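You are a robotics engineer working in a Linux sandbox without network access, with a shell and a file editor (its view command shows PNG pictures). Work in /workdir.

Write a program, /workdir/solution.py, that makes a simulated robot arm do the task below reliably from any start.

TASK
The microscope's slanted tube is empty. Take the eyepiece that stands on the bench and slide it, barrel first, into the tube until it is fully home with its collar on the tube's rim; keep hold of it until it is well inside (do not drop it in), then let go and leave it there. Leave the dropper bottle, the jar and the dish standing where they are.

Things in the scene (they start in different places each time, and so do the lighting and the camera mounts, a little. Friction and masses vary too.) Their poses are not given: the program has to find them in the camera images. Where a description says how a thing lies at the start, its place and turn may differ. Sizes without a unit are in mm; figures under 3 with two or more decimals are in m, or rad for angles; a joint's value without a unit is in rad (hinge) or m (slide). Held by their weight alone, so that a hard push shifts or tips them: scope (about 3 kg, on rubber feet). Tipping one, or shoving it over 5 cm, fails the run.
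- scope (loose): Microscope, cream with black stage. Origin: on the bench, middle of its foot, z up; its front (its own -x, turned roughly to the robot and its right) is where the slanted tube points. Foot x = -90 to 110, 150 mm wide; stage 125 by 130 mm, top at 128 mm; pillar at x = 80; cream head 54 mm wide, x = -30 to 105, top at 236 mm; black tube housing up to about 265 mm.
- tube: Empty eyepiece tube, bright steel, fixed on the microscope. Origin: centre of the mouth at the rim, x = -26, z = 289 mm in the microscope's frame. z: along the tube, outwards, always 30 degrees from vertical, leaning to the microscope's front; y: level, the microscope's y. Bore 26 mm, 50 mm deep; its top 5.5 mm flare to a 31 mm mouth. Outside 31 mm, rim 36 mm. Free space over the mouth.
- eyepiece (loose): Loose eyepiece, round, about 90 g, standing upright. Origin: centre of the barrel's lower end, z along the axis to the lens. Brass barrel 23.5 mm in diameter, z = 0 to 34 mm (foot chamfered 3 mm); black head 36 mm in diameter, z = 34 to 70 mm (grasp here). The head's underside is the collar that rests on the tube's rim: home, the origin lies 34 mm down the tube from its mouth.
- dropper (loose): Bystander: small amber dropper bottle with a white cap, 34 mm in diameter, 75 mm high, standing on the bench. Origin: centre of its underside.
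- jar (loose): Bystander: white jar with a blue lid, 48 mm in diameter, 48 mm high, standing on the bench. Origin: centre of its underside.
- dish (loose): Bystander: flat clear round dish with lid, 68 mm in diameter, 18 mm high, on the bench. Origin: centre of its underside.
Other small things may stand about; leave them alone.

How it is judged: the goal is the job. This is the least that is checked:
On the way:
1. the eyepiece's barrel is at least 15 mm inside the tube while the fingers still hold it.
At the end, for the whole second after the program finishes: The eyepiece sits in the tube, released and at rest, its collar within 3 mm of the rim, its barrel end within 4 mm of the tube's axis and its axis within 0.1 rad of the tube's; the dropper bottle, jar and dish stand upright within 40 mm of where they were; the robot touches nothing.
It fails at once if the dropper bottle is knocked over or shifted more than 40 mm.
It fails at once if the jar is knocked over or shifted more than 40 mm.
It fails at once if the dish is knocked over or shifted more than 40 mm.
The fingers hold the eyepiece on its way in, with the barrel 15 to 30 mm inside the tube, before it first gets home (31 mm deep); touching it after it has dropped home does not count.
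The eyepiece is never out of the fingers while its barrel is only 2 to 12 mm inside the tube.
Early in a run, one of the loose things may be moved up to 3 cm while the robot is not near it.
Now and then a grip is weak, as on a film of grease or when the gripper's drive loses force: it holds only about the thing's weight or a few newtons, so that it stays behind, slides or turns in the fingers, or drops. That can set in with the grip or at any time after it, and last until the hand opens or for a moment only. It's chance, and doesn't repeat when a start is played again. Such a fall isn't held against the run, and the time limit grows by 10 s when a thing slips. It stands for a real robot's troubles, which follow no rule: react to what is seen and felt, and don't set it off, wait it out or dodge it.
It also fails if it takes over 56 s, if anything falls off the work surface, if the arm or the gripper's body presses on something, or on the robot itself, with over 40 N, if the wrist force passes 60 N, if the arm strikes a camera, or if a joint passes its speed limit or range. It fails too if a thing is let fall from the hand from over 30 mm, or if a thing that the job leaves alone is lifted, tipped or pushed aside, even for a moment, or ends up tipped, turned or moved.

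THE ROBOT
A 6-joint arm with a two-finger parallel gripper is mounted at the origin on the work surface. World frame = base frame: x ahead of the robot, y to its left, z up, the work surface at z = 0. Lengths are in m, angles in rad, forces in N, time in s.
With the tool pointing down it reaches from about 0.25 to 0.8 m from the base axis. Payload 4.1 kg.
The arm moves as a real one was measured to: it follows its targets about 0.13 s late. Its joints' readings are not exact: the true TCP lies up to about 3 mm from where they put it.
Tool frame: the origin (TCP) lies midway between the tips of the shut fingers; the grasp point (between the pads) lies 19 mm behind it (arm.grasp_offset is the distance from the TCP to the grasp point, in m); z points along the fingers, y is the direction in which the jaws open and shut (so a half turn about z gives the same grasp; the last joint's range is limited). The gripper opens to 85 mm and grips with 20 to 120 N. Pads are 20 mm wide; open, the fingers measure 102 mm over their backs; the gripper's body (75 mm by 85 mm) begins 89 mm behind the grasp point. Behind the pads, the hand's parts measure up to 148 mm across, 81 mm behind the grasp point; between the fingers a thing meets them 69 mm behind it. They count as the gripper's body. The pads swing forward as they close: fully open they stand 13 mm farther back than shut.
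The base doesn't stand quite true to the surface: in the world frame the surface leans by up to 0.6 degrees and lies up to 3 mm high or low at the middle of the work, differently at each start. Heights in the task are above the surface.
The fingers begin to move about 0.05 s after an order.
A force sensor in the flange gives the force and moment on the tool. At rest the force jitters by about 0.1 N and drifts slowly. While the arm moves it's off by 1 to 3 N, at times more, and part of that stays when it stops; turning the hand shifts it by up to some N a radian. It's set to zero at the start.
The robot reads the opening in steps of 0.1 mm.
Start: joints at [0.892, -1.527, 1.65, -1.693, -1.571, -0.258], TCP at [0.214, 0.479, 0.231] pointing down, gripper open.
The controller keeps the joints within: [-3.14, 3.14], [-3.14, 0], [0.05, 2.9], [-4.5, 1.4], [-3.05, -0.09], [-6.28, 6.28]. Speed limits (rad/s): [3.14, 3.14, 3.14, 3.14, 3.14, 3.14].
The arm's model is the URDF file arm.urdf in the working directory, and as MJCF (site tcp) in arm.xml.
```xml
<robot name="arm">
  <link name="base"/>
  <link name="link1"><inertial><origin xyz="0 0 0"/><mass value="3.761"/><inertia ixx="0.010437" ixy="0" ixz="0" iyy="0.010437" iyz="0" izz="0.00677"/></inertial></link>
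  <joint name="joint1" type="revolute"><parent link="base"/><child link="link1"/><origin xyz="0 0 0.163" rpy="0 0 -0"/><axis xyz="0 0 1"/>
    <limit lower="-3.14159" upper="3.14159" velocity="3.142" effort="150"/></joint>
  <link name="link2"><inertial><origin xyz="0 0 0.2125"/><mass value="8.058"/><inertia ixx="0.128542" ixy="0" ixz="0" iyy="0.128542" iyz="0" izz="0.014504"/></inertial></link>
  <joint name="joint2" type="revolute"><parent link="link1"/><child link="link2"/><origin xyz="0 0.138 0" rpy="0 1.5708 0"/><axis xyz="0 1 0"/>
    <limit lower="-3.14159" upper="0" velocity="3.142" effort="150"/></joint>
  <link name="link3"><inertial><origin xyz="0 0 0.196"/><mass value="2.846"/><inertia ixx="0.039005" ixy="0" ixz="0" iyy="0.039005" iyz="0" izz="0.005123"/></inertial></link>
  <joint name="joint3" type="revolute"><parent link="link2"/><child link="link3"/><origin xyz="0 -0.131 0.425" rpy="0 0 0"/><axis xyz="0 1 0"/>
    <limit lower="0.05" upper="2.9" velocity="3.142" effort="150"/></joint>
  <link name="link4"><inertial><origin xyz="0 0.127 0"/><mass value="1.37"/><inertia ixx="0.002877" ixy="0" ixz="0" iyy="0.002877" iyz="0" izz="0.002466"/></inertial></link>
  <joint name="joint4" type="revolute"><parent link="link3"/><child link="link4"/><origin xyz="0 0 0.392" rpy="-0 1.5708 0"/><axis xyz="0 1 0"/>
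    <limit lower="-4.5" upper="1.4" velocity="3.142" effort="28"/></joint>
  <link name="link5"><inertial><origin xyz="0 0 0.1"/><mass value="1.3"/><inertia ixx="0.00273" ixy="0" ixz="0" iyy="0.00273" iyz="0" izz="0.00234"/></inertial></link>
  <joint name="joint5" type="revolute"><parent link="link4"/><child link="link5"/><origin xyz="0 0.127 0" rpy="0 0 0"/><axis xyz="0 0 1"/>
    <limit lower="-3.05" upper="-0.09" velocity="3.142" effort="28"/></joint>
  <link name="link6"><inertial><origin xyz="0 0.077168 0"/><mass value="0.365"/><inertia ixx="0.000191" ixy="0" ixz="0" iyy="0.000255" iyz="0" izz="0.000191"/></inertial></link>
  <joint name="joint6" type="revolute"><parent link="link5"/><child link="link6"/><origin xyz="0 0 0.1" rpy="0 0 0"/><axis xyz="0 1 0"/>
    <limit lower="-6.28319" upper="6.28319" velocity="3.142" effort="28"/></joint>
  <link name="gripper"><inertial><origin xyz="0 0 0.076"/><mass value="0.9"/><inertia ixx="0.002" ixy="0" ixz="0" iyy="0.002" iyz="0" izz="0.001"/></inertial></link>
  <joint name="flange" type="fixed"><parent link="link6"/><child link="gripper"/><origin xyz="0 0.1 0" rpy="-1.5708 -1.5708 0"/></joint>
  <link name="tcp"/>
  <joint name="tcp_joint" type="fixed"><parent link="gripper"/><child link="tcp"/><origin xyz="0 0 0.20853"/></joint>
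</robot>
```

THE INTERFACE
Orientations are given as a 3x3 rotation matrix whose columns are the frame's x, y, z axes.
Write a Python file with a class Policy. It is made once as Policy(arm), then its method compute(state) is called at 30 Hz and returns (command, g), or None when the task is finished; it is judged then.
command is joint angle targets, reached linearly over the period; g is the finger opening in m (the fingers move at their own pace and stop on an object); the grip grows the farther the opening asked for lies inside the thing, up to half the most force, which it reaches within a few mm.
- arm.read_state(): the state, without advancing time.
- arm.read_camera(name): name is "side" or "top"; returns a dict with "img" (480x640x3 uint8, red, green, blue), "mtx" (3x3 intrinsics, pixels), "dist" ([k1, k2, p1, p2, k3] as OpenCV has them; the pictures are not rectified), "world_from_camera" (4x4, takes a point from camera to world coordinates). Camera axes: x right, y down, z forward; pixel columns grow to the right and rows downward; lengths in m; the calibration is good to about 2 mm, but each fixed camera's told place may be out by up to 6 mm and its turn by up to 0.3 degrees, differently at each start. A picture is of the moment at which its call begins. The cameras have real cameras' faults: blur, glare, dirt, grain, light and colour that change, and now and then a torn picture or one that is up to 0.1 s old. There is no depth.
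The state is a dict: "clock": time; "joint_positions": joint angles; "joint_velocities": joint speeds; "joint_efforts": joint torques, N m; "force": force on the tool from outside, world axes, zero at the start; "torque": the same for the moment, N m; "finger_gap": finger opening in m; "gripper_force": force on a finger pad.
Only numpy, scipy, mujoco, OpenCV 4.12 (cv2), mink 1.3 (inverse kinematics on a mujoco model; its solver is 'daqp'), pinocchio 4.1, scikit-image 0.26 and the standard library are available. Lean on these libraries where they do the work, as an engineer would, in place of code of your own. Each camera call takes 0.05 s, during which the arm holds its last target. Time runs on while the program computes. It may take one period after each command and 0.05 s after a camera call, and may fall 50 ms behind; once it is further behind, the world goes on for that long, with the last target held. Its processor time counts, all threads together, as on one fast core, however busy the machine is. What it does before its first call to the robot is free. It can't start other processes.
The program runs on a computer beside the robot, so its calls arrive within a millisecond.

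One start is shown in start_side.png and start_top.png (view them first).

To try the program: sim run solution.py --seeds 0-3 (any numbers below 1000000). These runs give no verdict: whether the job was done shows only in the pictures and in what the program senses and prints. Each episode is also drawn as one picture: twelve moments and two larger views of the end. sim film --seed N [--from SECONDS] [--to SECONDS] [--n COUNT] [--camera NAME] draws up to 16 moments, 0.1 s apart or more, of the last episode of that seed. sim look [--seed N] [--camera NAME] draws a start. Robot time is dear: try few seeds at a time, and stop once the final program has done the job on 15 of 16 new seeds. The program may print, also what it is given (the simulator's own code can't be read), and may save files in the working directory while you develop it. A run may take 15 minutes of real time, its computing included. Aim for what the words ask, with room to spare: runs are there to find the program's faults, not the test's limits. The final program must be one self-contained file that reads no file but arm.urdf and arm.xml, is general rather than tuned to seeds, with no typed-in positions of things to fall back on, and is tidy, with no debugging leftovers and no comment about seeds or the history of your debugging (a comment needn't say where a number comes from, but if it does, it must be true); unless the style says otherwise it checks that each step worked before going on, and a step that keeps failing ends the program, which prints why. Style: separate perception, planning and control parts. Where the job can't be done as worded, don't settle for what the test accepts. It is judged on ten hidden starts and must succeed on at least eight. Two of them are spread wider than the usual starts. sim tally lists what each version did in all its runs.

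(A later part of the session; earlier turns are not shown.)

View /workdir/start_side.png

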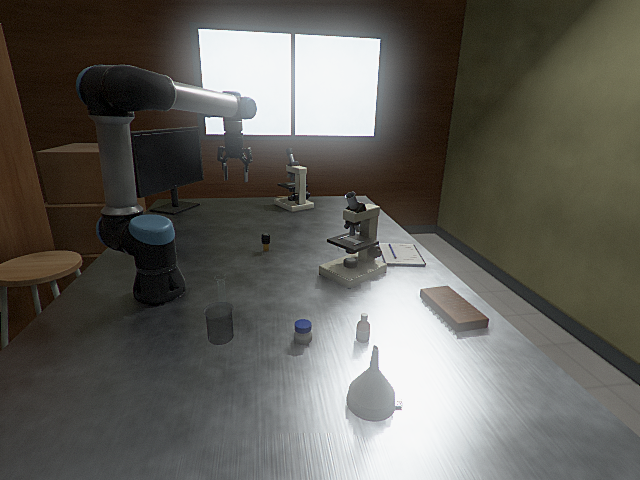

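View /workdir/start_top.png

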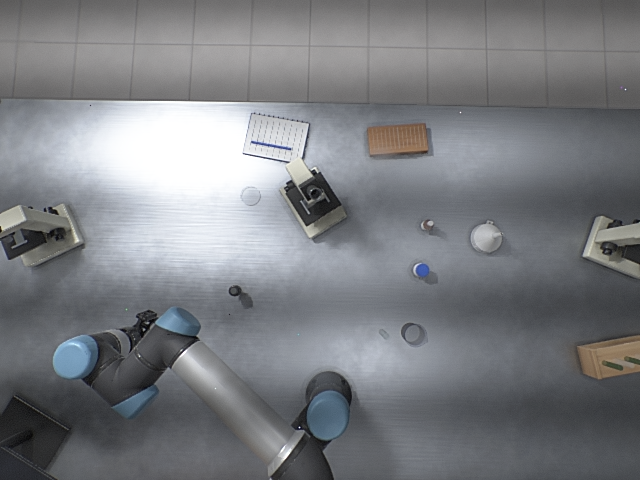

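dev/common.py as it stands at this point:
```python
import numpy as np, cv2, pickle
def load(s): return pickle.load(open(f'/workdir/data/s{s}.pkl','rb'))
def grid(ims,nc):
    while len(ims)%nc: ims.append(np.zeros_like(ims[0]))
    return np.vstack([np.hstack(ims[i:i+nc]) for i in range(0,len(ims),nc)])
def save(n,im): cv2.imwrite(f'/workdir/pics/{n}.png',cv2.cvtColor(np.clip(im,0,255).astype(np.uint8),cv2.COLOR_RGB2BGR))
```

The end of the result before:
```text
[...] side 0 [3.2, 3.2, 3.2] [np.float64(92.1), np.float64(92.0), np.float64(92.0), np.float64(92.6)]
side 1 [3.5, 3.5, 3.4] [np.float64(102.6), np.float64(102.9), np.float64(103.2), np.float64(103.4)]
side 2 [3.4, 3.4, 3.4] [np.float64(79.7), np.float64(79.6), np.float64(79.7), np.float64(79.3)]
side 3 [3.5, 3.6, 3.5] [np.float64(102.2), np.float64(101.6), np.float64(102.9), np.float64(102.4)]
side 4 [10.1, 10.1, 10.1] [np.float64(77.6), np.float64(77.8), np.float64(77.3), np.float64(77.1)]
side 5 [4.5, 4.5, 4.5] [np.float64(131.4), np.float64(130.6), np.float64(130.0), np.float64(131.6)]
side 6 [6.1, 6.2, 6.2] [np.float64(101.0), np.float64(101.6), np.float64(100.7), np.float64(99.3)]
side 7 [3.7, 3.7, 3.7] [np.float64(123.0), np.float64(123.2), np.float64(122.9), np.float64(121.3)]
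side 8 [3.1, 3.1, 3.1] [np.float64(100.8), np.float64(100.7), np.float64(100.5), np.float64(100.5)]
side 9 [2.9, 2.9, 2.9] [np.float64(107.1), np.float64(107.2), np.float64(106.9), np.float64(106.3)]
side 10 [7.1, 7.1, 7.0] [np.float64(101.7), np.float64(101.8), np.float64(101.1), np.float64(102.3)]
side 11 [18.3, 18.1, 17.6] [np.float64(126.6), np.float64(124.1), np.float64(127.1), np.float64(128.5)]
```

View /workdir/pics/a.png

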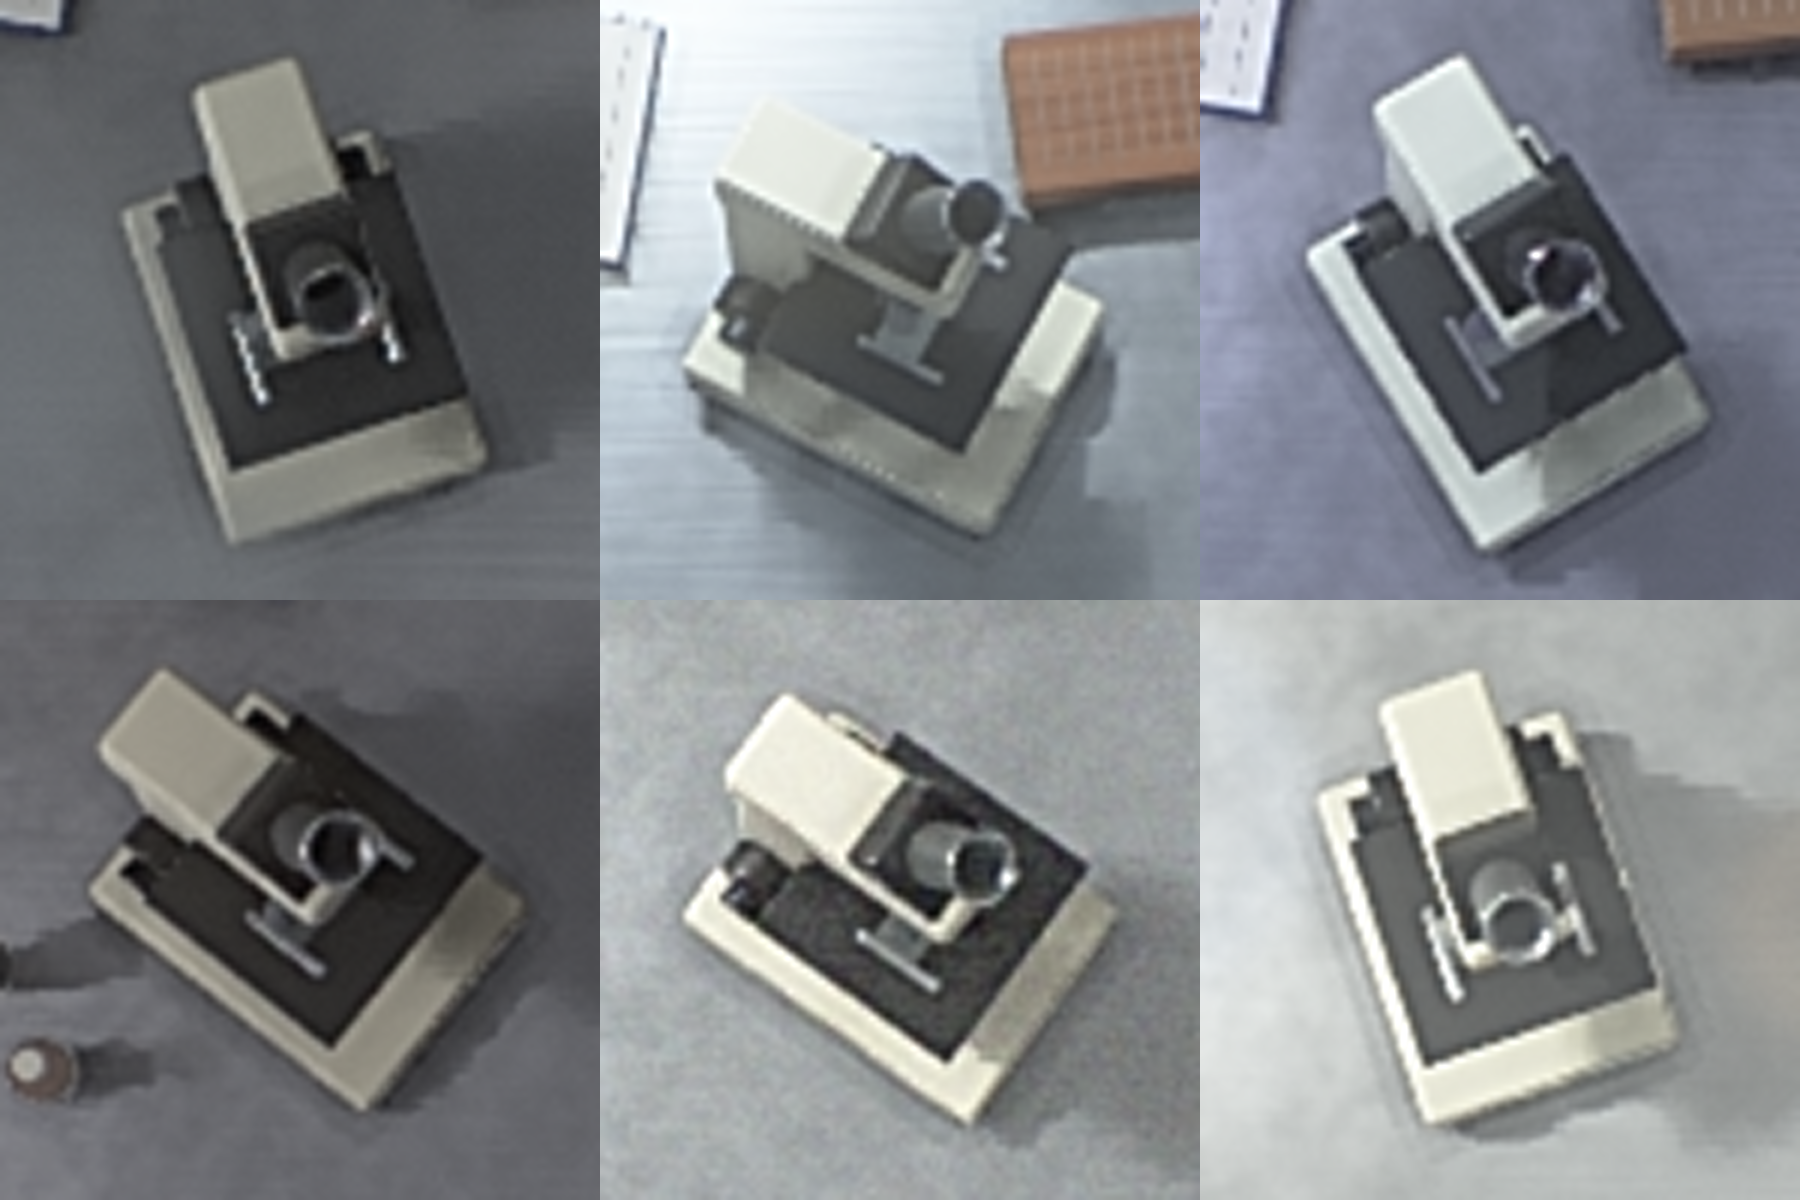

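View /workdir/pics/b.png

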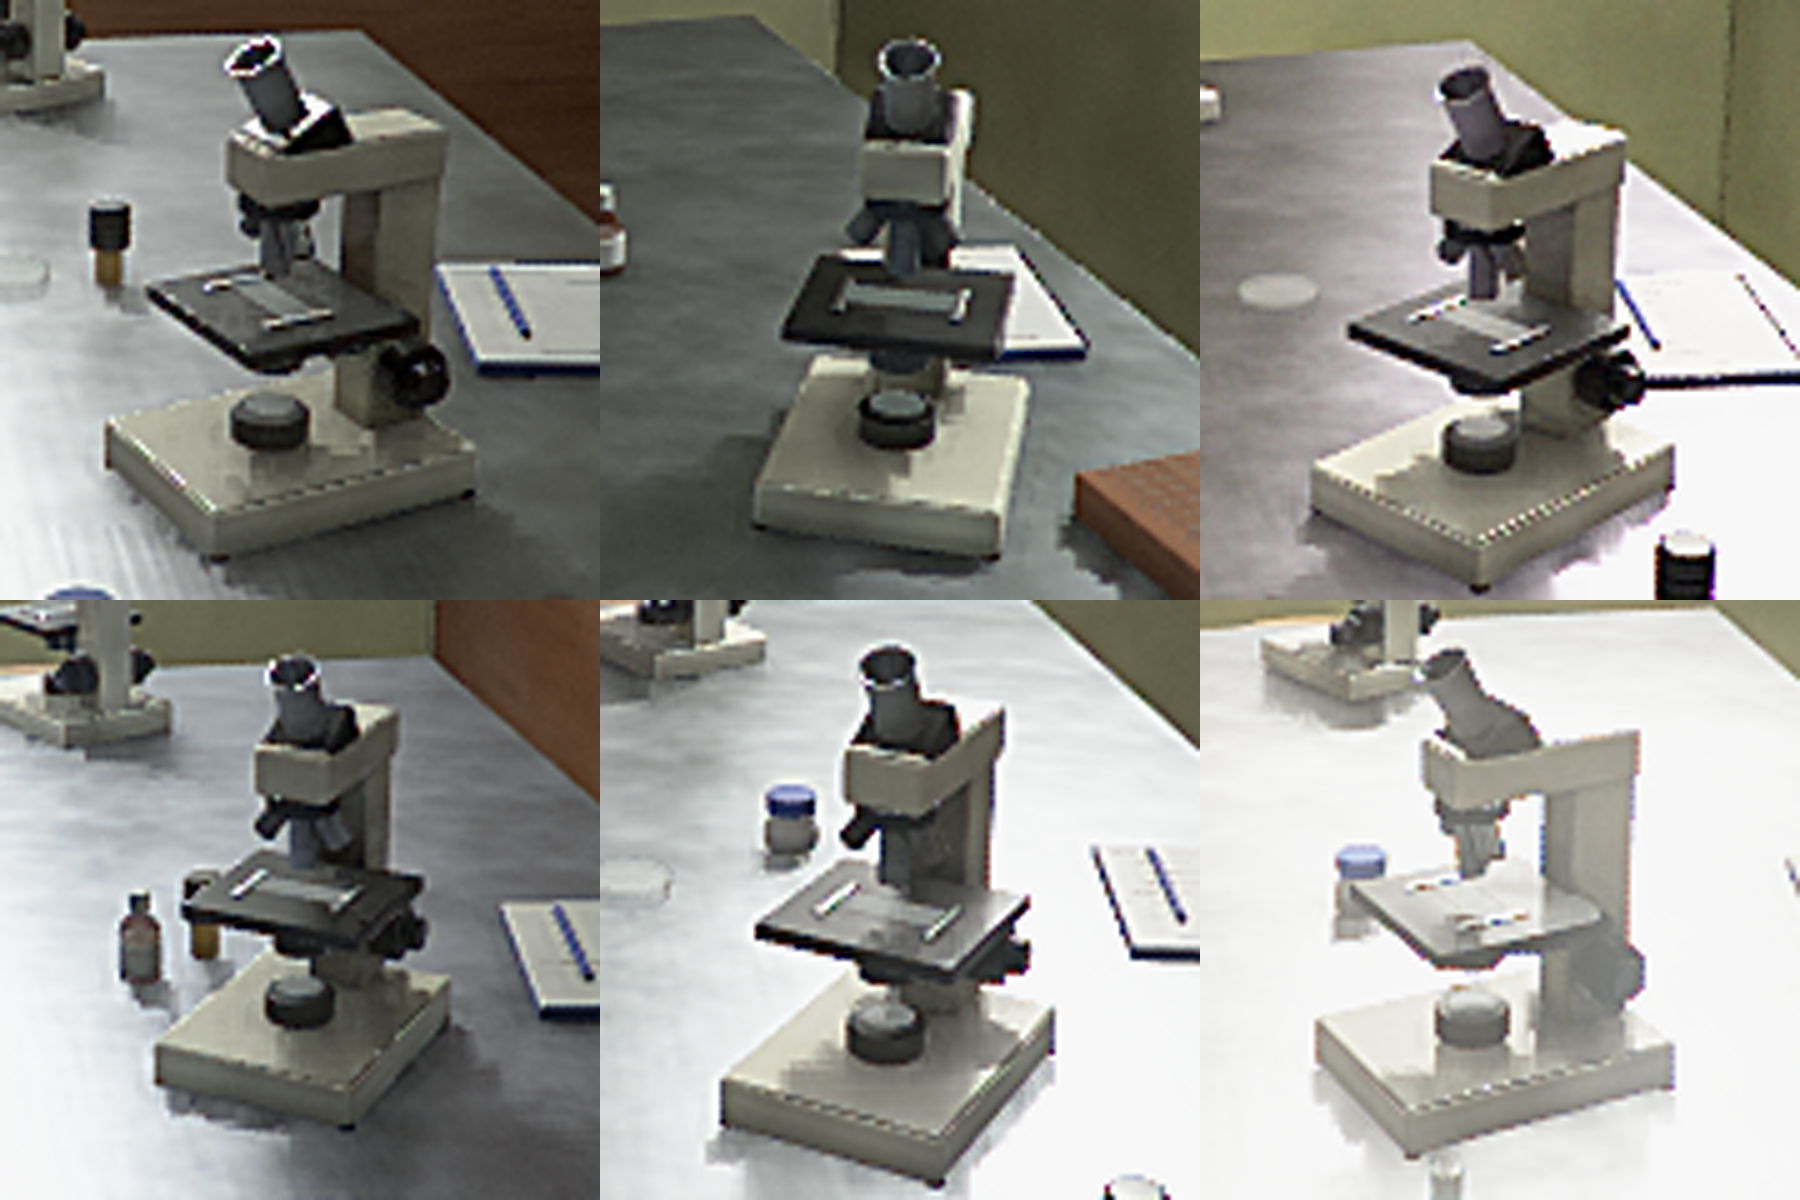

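```bash
cd /workdir/dev; cat > vis0.py <<'E'
from common import *
from scipy.spatial.transform import Rotation as Rot
class Cam:
    def __init__(s,f): s.K=f['mtx']; s.d=f['dist']; s.T=f['world_from_camera']
    def proj(s,P):
        p=(P-s.T[:3,3])@s.T[:3,:3]; x=p[...,0]/p[...,2]; y=p[...,1]/p[...,2]; r=x*x+y*y
        k1,k2,p1,p2,k3=s.d; g=1+r*(k1+r*(k2+r*k3))
        return np.stack([s.K[0,0]*(x*g+2*p1*x*y+p2*(r+2*x*x))+s.K[0,2], s.K[1,1]*(y*g+p1*(r+2*y*y)+2*p2*x*y)+s.K[1,2]],-1)
    def back(s,uv,z):
        n=cv2.undistortPoints(np.array([[uv]],float),s.K,s.d)[0,0]; r=s.T[:3,:3]@[n[0],n[1],1]
        return s.T[:3,3]+r*(z-s.T[2,3])/r[2]
def avg(d,n): return np.mean([f['img'] for f in d[n]],0).astype(np.float32)
def ortho(c,im,z,xs,ys):
    P=np.stack([*np.meshgrid(xs,ys,indexing='ij'),np.full((len(xs),len(ys)),z)],-1)
    return cv2.remap(im,c.proj(P).astype(np.float32),None,cv2.INTER_LINEAR)
def coarse(c,im):
    st=.004; xs=np.arange(.15,1.0,st); ys=np.arange(-.6,.6,st)
    g=np.log(im.mean(2)+20); G={}
    for z in (.03,.128,.236):
        o=cv2.GaussianBlur(ortho(c,g,z,xs,ys),(0,0),1.0)
        gx=cv2.Sobel(o,cv2.CV_32F,0,1)/8; gy=cv2.Sobel(o,cv2.CV_32F,1,0)/8
        m=np.hypot(gx,gy)+.03; G[z]=(gx/m,gy/m)
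    E=[]
    def line(a,b,n,z,signed):
        for p in np.linspace(a,b,int(np.hypot(*np.subtract(a,b))/12)+1): E.append((p/1000,np.array(n,float),z,signed))
    line((-62,-58),(-62,58),(-1,0),.128,1)
    for s in (-1,1):
        line((-56,65*s),(40,65*s),(0,s),.128,1); line((35,27*s),(100,27*s),(0,-s),.236,1); line((-80,75*s),(80,75*s),(0,s),.03,0)
    line((105,-20),(105,20),(-1,0),.236,1); line((-90,-65),(-90,65),(1,0),.03,0)
    best=(-1,)
    M=36
    for yaw in np.radians(np.arange(-60,120,4)):
        R=np.array([[np.cos(yaw),-np.sin(yaw)],[np.sin(yaw),np.cos(yaw)]]); S=0
        for p,n,z,sg in E:
            i,j=np.rint(R@p/st).astype(int)+M; n=(R@n).astype(np.float32)
            sl=np.s_[i:i+len(xs)-2*M,j:j+len(ys)-2*M]
            v=G[z][0][sl]*n[0]+G[z][1][sl]*n[1]; S=S+(v if sg else abs(v))
        i,j=np.unravel_index(S.argmax(),S.shape)
        if S[i,j]/len(E)>best[0]: best=(S[i,j]/len(E),xs[i+M],ys[j+M],yaw)
    return best
if __name__=='__main__':
    import time
    res={}
    for s in range(12):
        d=load(s); t=time.time(); b=coarse(Cam(d['top'][0]),avg(d,'top')); print(s,np.round(b,3),np.degrees(b[3]).round(),round(time.time()-t,2)); res[s]=b[1:]
    pickle.dump(res,open('coarse.pkl','wb'))
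    ims=[]
    for z in (.03,.128,.236):
      for s in (0,5,8,9):
        d=load(s); c=Cam(d['top'][0]); x,y,yaw=res[s]
        a=np.arange(-.12,.1201,.0005); X,Y=np.meshgrid(a+.01,a)
        P=np.stack([x+np.cos(yaw)*X-np.sin(yaw)*Y,y+np.sin(yaw)*X+np.cos(yaw)*Y,X*0+z],-1)
        o=cv2.remap(avg(d,'top'),c.proj(P).astype(np.float32),None,cv2.INTER_CUBIC); o[::40,::4]=(255,0,0); o[::4,20::40]=(255,0,0); ims.append(o)
    save('a',grid(ims,4))
E
python vis0.py
```

View /workdir/pics/a.png

```text
0 [ 0.777  0.582 -0.032  0.349] 20.0 0.13
1 [ 0.558  0.706 -0.044  1.047] 60.0 0.12
2 [0.817 0.634 0.06  0.349] 20.0 0.12
3 [0.83  0.47  0.004 0.768] 44.0 0.12
4 [0.828 0.586 0.008 0.349] 20.0 0.13
5 [ 0.776  0.622 -0.036  0.489] 28.0 0.13
6 [0.812 0.59  0.072 0.628] 36.0 0.12
7 [0.812 0.622 0.044 0.489] 28.0 0.13
8 [0.794 0.582 0.084 0.908] 52.0 0.13
9 [ 0.758  0.554 -0.052  0.908] 52.0 0.12
10 [ 0.764  0.57  -0.12   0.419] 24.0 0.13
11 [ 0.763  0.478 -0.008  0.349] 20.0 0.13
```

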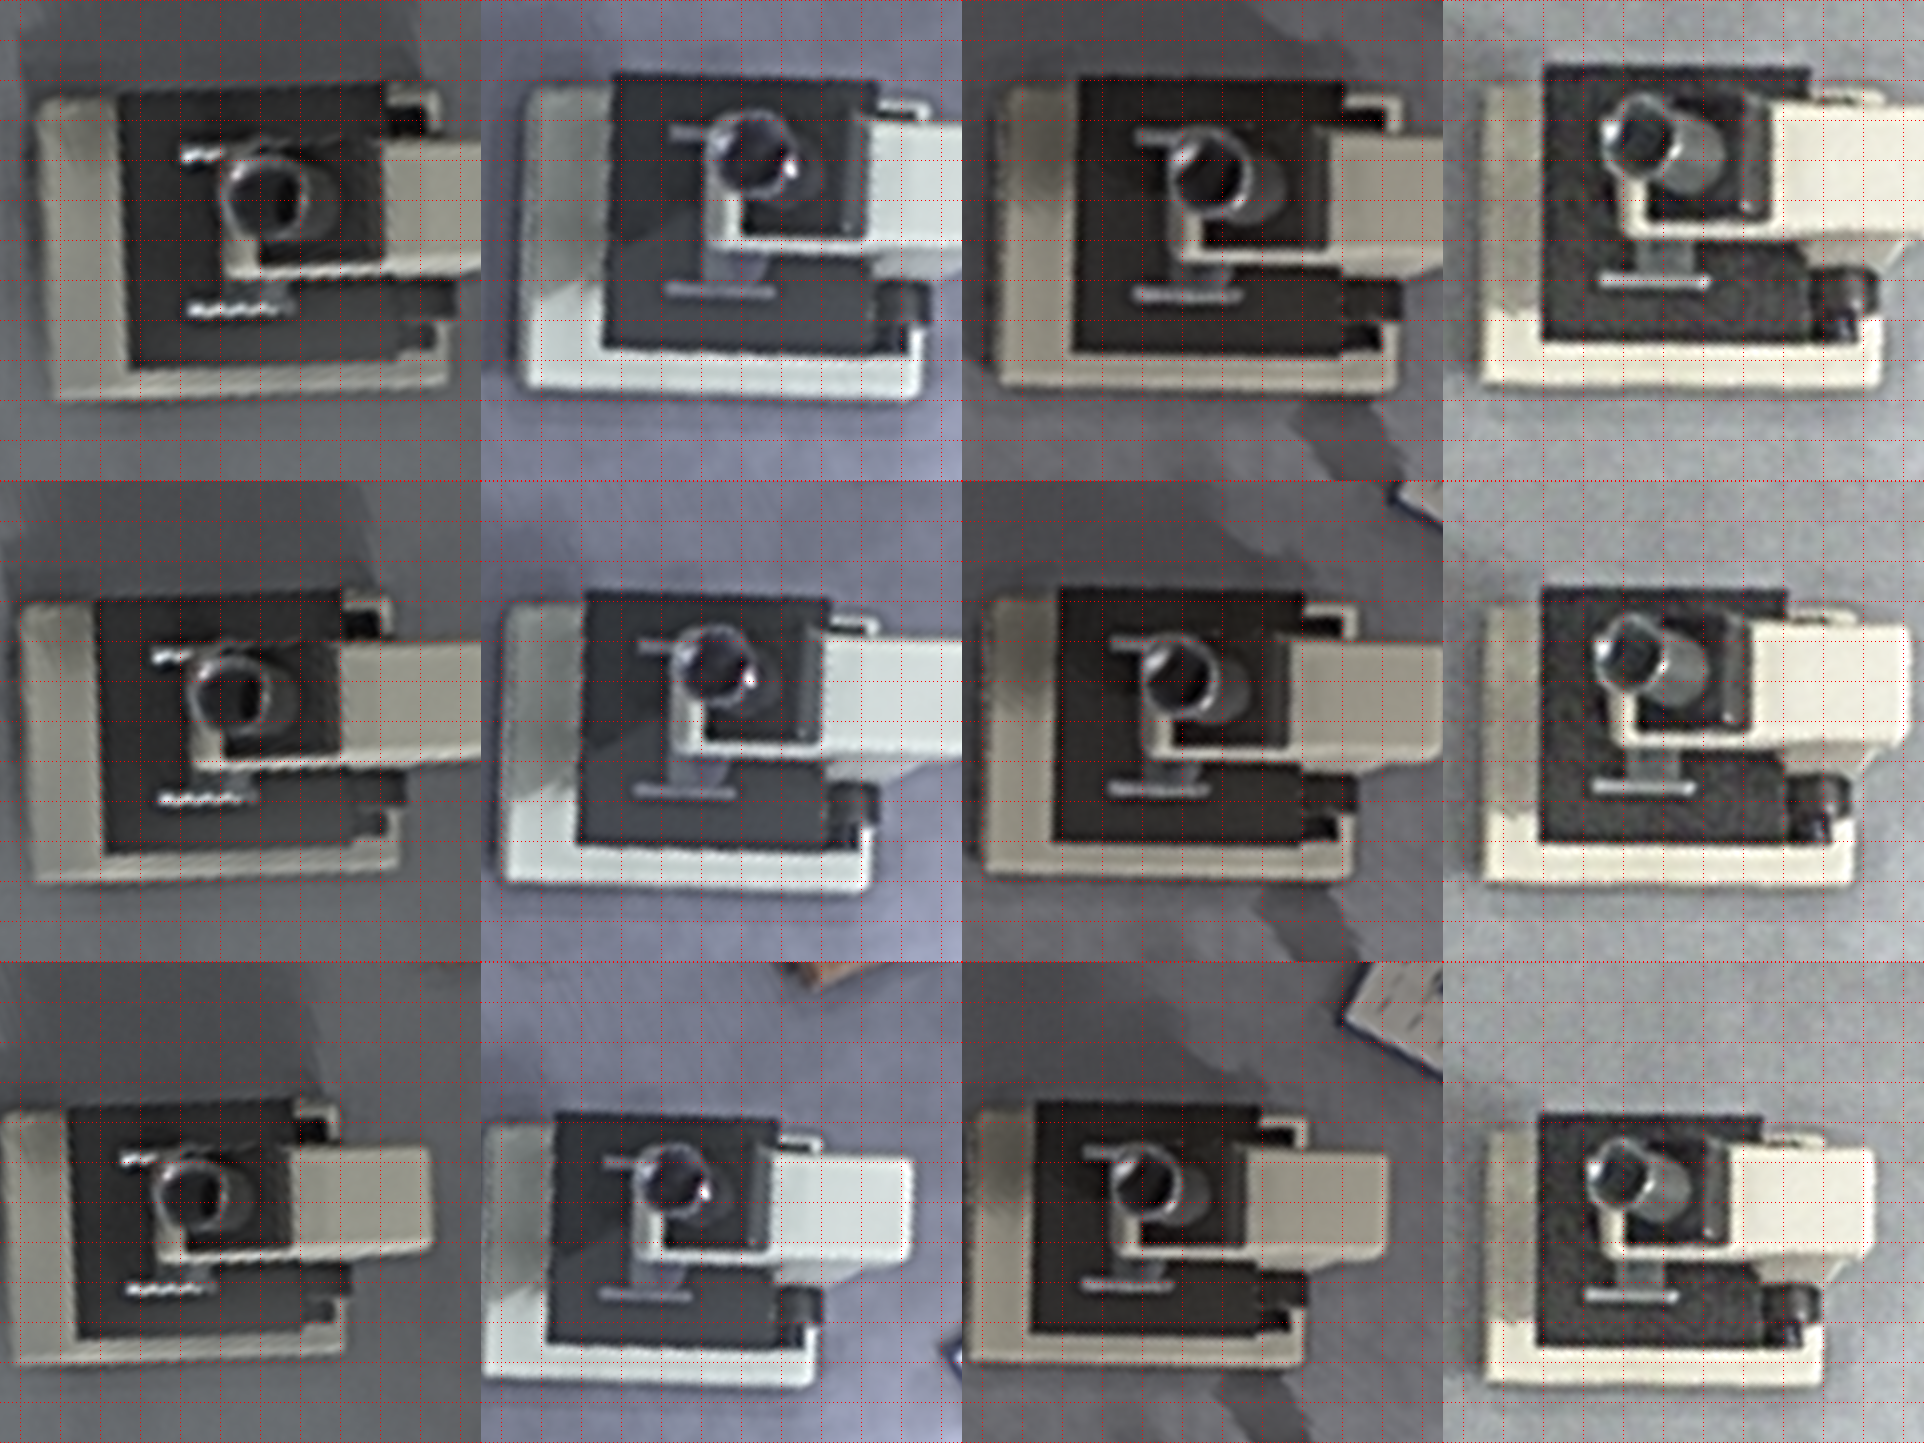

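```bash
cd /workdir/dev; cat > vis1.py <<'E'
from vis0 import *
from scipy.spatial import ConvexHull
from scipy.optimize import least_squares
import itertools
def pose(p=(0,0,0),r=(0,0,0)):
    T=np.eye(4); T[:3,:3]=cv2.Rodrigues(np.array(r,float))[0]; T[:3,3]=p; return T
def ap(T,P): return P@T[:3,:3].T+T[:3,3]
def box(x,y,z): return np.array(list(itertools.product(x,y,z)))/1000
def cyl(prof,n=24):
    a=np.arange(n)*2*np.pi/n
    return np.vstack([np.c_[r*np.cos(a),r*np.sin(a),np.full(n,z)] for r,z in prof])/1000
TUBE=pose((-.026,0,.289),(0,-np.pi/6,0))
D0=dict(fz0=4,fz1=32,sx0=-62.5,sx1=62.5,sy=65,sz0=118,sz1=128,hz0=204,hz1=236,hx0=-30,hx1=105,hy=27,px0=60,px1=100,py=22,fx0=-90,fx1=110,fy=75,bx=24,by=22,bz0=-70,bz1=-40,tr=15.5,rr=18,tx=0,tz=0,lr=22,lz=50,lx=0,ky=60,kr=20,kx=80,kz=75)
def solids(D):
    g=type('o',(),D); TB=TUBE@pose((g.tx/1000,0,g.tz/1000))
    return [box((g.fx0,g.fx1),(-g.fy,g.fy),(g.fz0,g.fz1)),box((g.sx0,g.sx1),(-g.sy,g.sy),(g.sz0,g.sz1)),box((g.hx0,g.hx1),(-g.hy,g.hy),(g.hz0,g.hz1)),
      box((g.px0,g.px1),(-g.py,g.py),(25,210)),ap(TUBE,box((-g.bx,g.bx),(-g.by,g.by),(g.bz0,g.bz1))),ap(TB,cyl([(g.tr,-55),(g.tr,-5.5)])),ap(TB,cyl([(g.tr,-5.5),(g.rr,0)])),
      cyl([(g.lr,g.fz1),(g.lr,g.lz)])+[g.lx/1000,0,0], ap(pose((g.kx/1000,0,g.kz/1000),(np.pi/2,0,0)),cyl([(g.kr,-g.ky),(g.kr,-g.ky+20)])),ap(pose((g.kx/1000,0,g.kz/1000),(np.pi/2,0,0)),cyl([(g.kr,g.ky),(g.kr,g.ky-20)]))]
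def outline(S,T,cam,step=1.5):
    eye=ap(np.linalg.inv(T),cam.T[:3,3]); out=[]; off=0
    PL=[ConvexHull(v).equations for v in S]
    for k,v in enumerate(S):
        uv=cam.proj(ap(T,v)); h=cv2.convexHull(uv.astype(np.float32),returnPoints=False)[:,0]; h=np.r_[h,h[0]]
        d=np.diff(uv[h],axis=0); L=np.linalg.norm(d,axis=1); c=np.r_[0,np.cumsum(L)]
        s=np.arange(step/2,c[-1],step); e=np.searchsorted(c,s)-1; f=(s-c[e])/L[e]
        P=v[h[e]]*(1-f[:,None])+v[h[e+1]]*f[:,None]; N=np.c_[d[e,1],-d[e,0]]/L[e,None]
        ok=np.ones(len(P),bool)
        for j,pl in enumerate(PL):
            if j==k: continue
            a=P@pl[:,:3].T+pl[:,3]+3e-4; b=(eye-P)@pl[:,:3].T; t=-a/np.where(abs(b)<1e-12,1e-12,b)
            ok&=~(np.where(b<0,t,0).max(1).clip(0)<np.where(b>=0,t,1).min(1))
        out.append(np.c_[P,N,h[e]+off,h[e+1]+off,f][ok]); off+=len(v)
    return np.vstack(out)
def prep(im):
    l=np.sqrt(im+8)*16
    return cv2.GaussianBlur(l,(0,0),.6)
def resp(I,uv,N,r):
    s=np.arange(-r-.5,r+.51,.25); Tn=np.c_[-N[:,1],N[:,0]]; p=0
    for t in (-1,0,1):
        p=p+cv2.remap(I,(uv[:,None]+s[None,:,None]*N[:,None]+t*Tn[:,None]).astype(np.float32),None,cv2.INTER_CUBIC)/3
    return s[2:-2],np.linalg.norm(p[:,4:]-p[:,:-4],axis=2)/3**.5
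def edges(I,uv,N,r):
    s,g=resp(I,uv,N,r)
    pk=(g[:,1:-1]>=g[:,:-2])&(g[:,1:-1]>g[:,2:]); sc=pk*g[:,1:-1]*np.exp(-.5*(s[1:-1]/(r*.6))**2)
    i=sc.argmax(1)+1; n=np.arange(len(i)); a,b,c=g[n,i-1],g[n,i],g[n,i+1]
    o=s[i]+.25*np.clip(.5*(a-c)/np.minimum(a-2*b+c,-1e-6),-1,1)
    return uv+o[:,None]*N, (sc.max(1)>0)*b**2/(b**2+10**2)
def shift(I,uv,N,r):
    s,g=resp(I,uv,N,int(r*1.5)+1); g=g/(g+10); a=np.arange(-r,r+.1,.5); X=np.stack(np.meshgrid(a,a),-1).reshape(-1,2)
    i=np.rint((X@N.T-s[0])*4).astype(int); sc=g[np.arange(len(N)),i].mean(1); return X[sc.argmax()],sc.max()
def camx(c,p):
    o=Cam({'mtx':c.K,'dist':c.d,'world_from_camera':c.T@pose(p[:3],p[3:])}); return o
SIG=np.r_[[1,1,1],[.002,.006,.006],([.0035]*3+[.003]*3)*2]
def spose(x): return pose((.5,0,x[3]),(x[4],x[5],0))@pose((x[0]-.5,x[1],0),(0,0,x[2]))
def fit(s,D,x0,first=False):
    d=load(s); C=[Cam(d[n][0]) for n in ('top','side')]; I=[prep(avg(d,n)) for n in ('top','side')]
    S=solids(D); x=x0.copy()
    for it,r in enumerate((2,2,1.5,1.5) if first else (1.5,)):
        obs=[]
        for k in (0,1):
            c=camx(C[k],x[6+6*k:12+6*k]); O=outline(S,spose(x),c); uv=c.proj(ap(spose(x),O[:,:3]))
            if first and it==0: uv=uv+shift(I[k],uv,O[:,3:5],3 if k==0 else 7)[0]
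            m,w=edges(I[k],uv,O[:,3:5],r); e=((uv-m)*O[:,3:5]).sum(1); obs.append((O,m,w/(1+(e/(r*.35))**2)))
        V=np.vstack(S)
        x=least_squares(lambda x:res(x,V,C,obs),x,x_scale=.003,max_nfev=5).x
    return x,C,obs,d
def res(x,V,C,obs):
    R=[(x/SIG)[3:]]
    for k,(O,m,w) in enumerate(obs):
        P=V[O[:,5].astype(int)]*(1-O[:,7:])+V[O[:,6].astype(int)]*O[:,7:]
        R.append(((camx(C[k],x[6+6*k:12+6*k]).proj(ap(spose(x),P))-m)*O[:,3:5]).sum(1)*np.sqrt(w)/1.0)
    return np.concatenate(R)
def draw(F,k,name):
    ims=[]
    for x,C,obs,d in F:
        O,m,w=obs[k]; uv=camx(C[k],x[6+6*k:12+6*k]).proj(ap(spose(x),O[:,:3])); o=((uv.min(0)+uv.max(0))/2).astype(int)-56; Z=6
        im=cv2.resize(avg(d,('top','side')[k])[o[1]:o[1]+112,o[0]:o[0]+112],None,fx=Z,fy=Z,interpolation=cv2.INTER_CUBIC)
        for p,ww in zip((uv-o+.5)*Z-.5,w): cv2.circle(im,tuple(np.rint(p).astype(int)),1,(0,255,0) if ww>.3 else (255,0,0),-1)
        ims.append(im)
    save(name,grid(ims,3))
if __name__=='__main__':
    co=pickle.load(open('coarse.pkl','rb'))
    F=[fit(s,D0,np.r_[co[s],np.zeros(15)],True) for s in range(12)]
    for f in F: print(np.round(f[0]*1000,1).tolist())
    draw([F[i] for i in (0,1,5,8,9,11)],0,'a'); draw([F[i] for i in (0,1,5,8,9,11)],1,'b')
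E
python vis1.py
```

View /workdir/pics/b.png

```text
[582.7, -27.7, 318.5, -1.3, 5.3, 1.4, -1.3, -0.0, -3.6, -1.2, -0.3, -0.6, 0.6, -0.0, -1.2, -0.2, 1.6, -1.4]
[713.4, -48.4, 1060.7, -2.0, 1.4, 5.9, 1.4, -2.4, -1.9, 1.7, 0.6, 0.3, -2.4, -3.9, -0.3, 2.7, -1.5, -1.9]
[636.4, 63.6, 377.9, -0.5, 2.8, 1.3, -1.1, 1.3, -1.4, 0.3, -0.9, -0.7, 1.6, -0.0, -0.9, -0.7, 1.7, 1.1]
[471.6, 6.8, 767.6, -2.3, -1.4, -6.5, -1.7, -1.0, -3.7, -0.4, -1.2, 0.3, -0.2, -2.6, -2.7, 2.6, -0.6, 0.3]
[586.3, 7.9, 363.6, -1.0, -1.3, 2.3, -0.2, -1.6, -3.7, -0.3, -0.7, -0.6, -1.0, 0.7, -0.1, -0.4, 0.5, -1.8]
[626.0, -32.8, 519.9, -1.6, 4.9, 0.5, -1.0, -0.3, -5.4, 0.3, -0.8, -0.4, 0.6, 0.7, -0.8, -1.6, 0.9, -0.2]
[596.4, 77.7, 604.2, -1.5, 3.3, 0.8, -2.1, -1.9, -5.6, 0.6, -1.2, 0.2, -0.9, 1.8, -1.8, -1.6, -0.6, -1.2]
[625.0, 50.8, 488.5, -0.8, 3.2, -0.3, -2.0, 0.5, -2.4, -0.2, -2.1, -0.3, 1.2, 0.4, -1.7, -1.5, 1.4, 0.2]
[584.0, 83.6, 932.0, -2.1, 0.1, 3.0, -0.1, -0.5, -4.0, 0.2, -0.5, -0.3, -0.1, -2.1, -1.0, 1.6, 0.7, -0.9]
[552.0, -50.4, 922.2, -1.8, -3.0, 3.8, -1.0, 1.9, -3.6, -2.7, -2.4, -0.8, 2.5, -1.7, -1.4, 1.1, 3.7, -1.5]
[573.3, -118.7, 419.8, -0.4, 3.0, 6.4, -2.8, -0.2, -3.5, 0.8, -0.9, -0.7, 0.6, 3.1, -1.8, -1.6, 1.3, -0.6]
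[481.6, -5.1, 330.2, -1.5, -0.6, 0.2, -1.3, -2.4, -4.9, 1.8, -0.7, -0.3, -1.5, 0.9, -1.2, -0.2, -1.0, -0.1]
```

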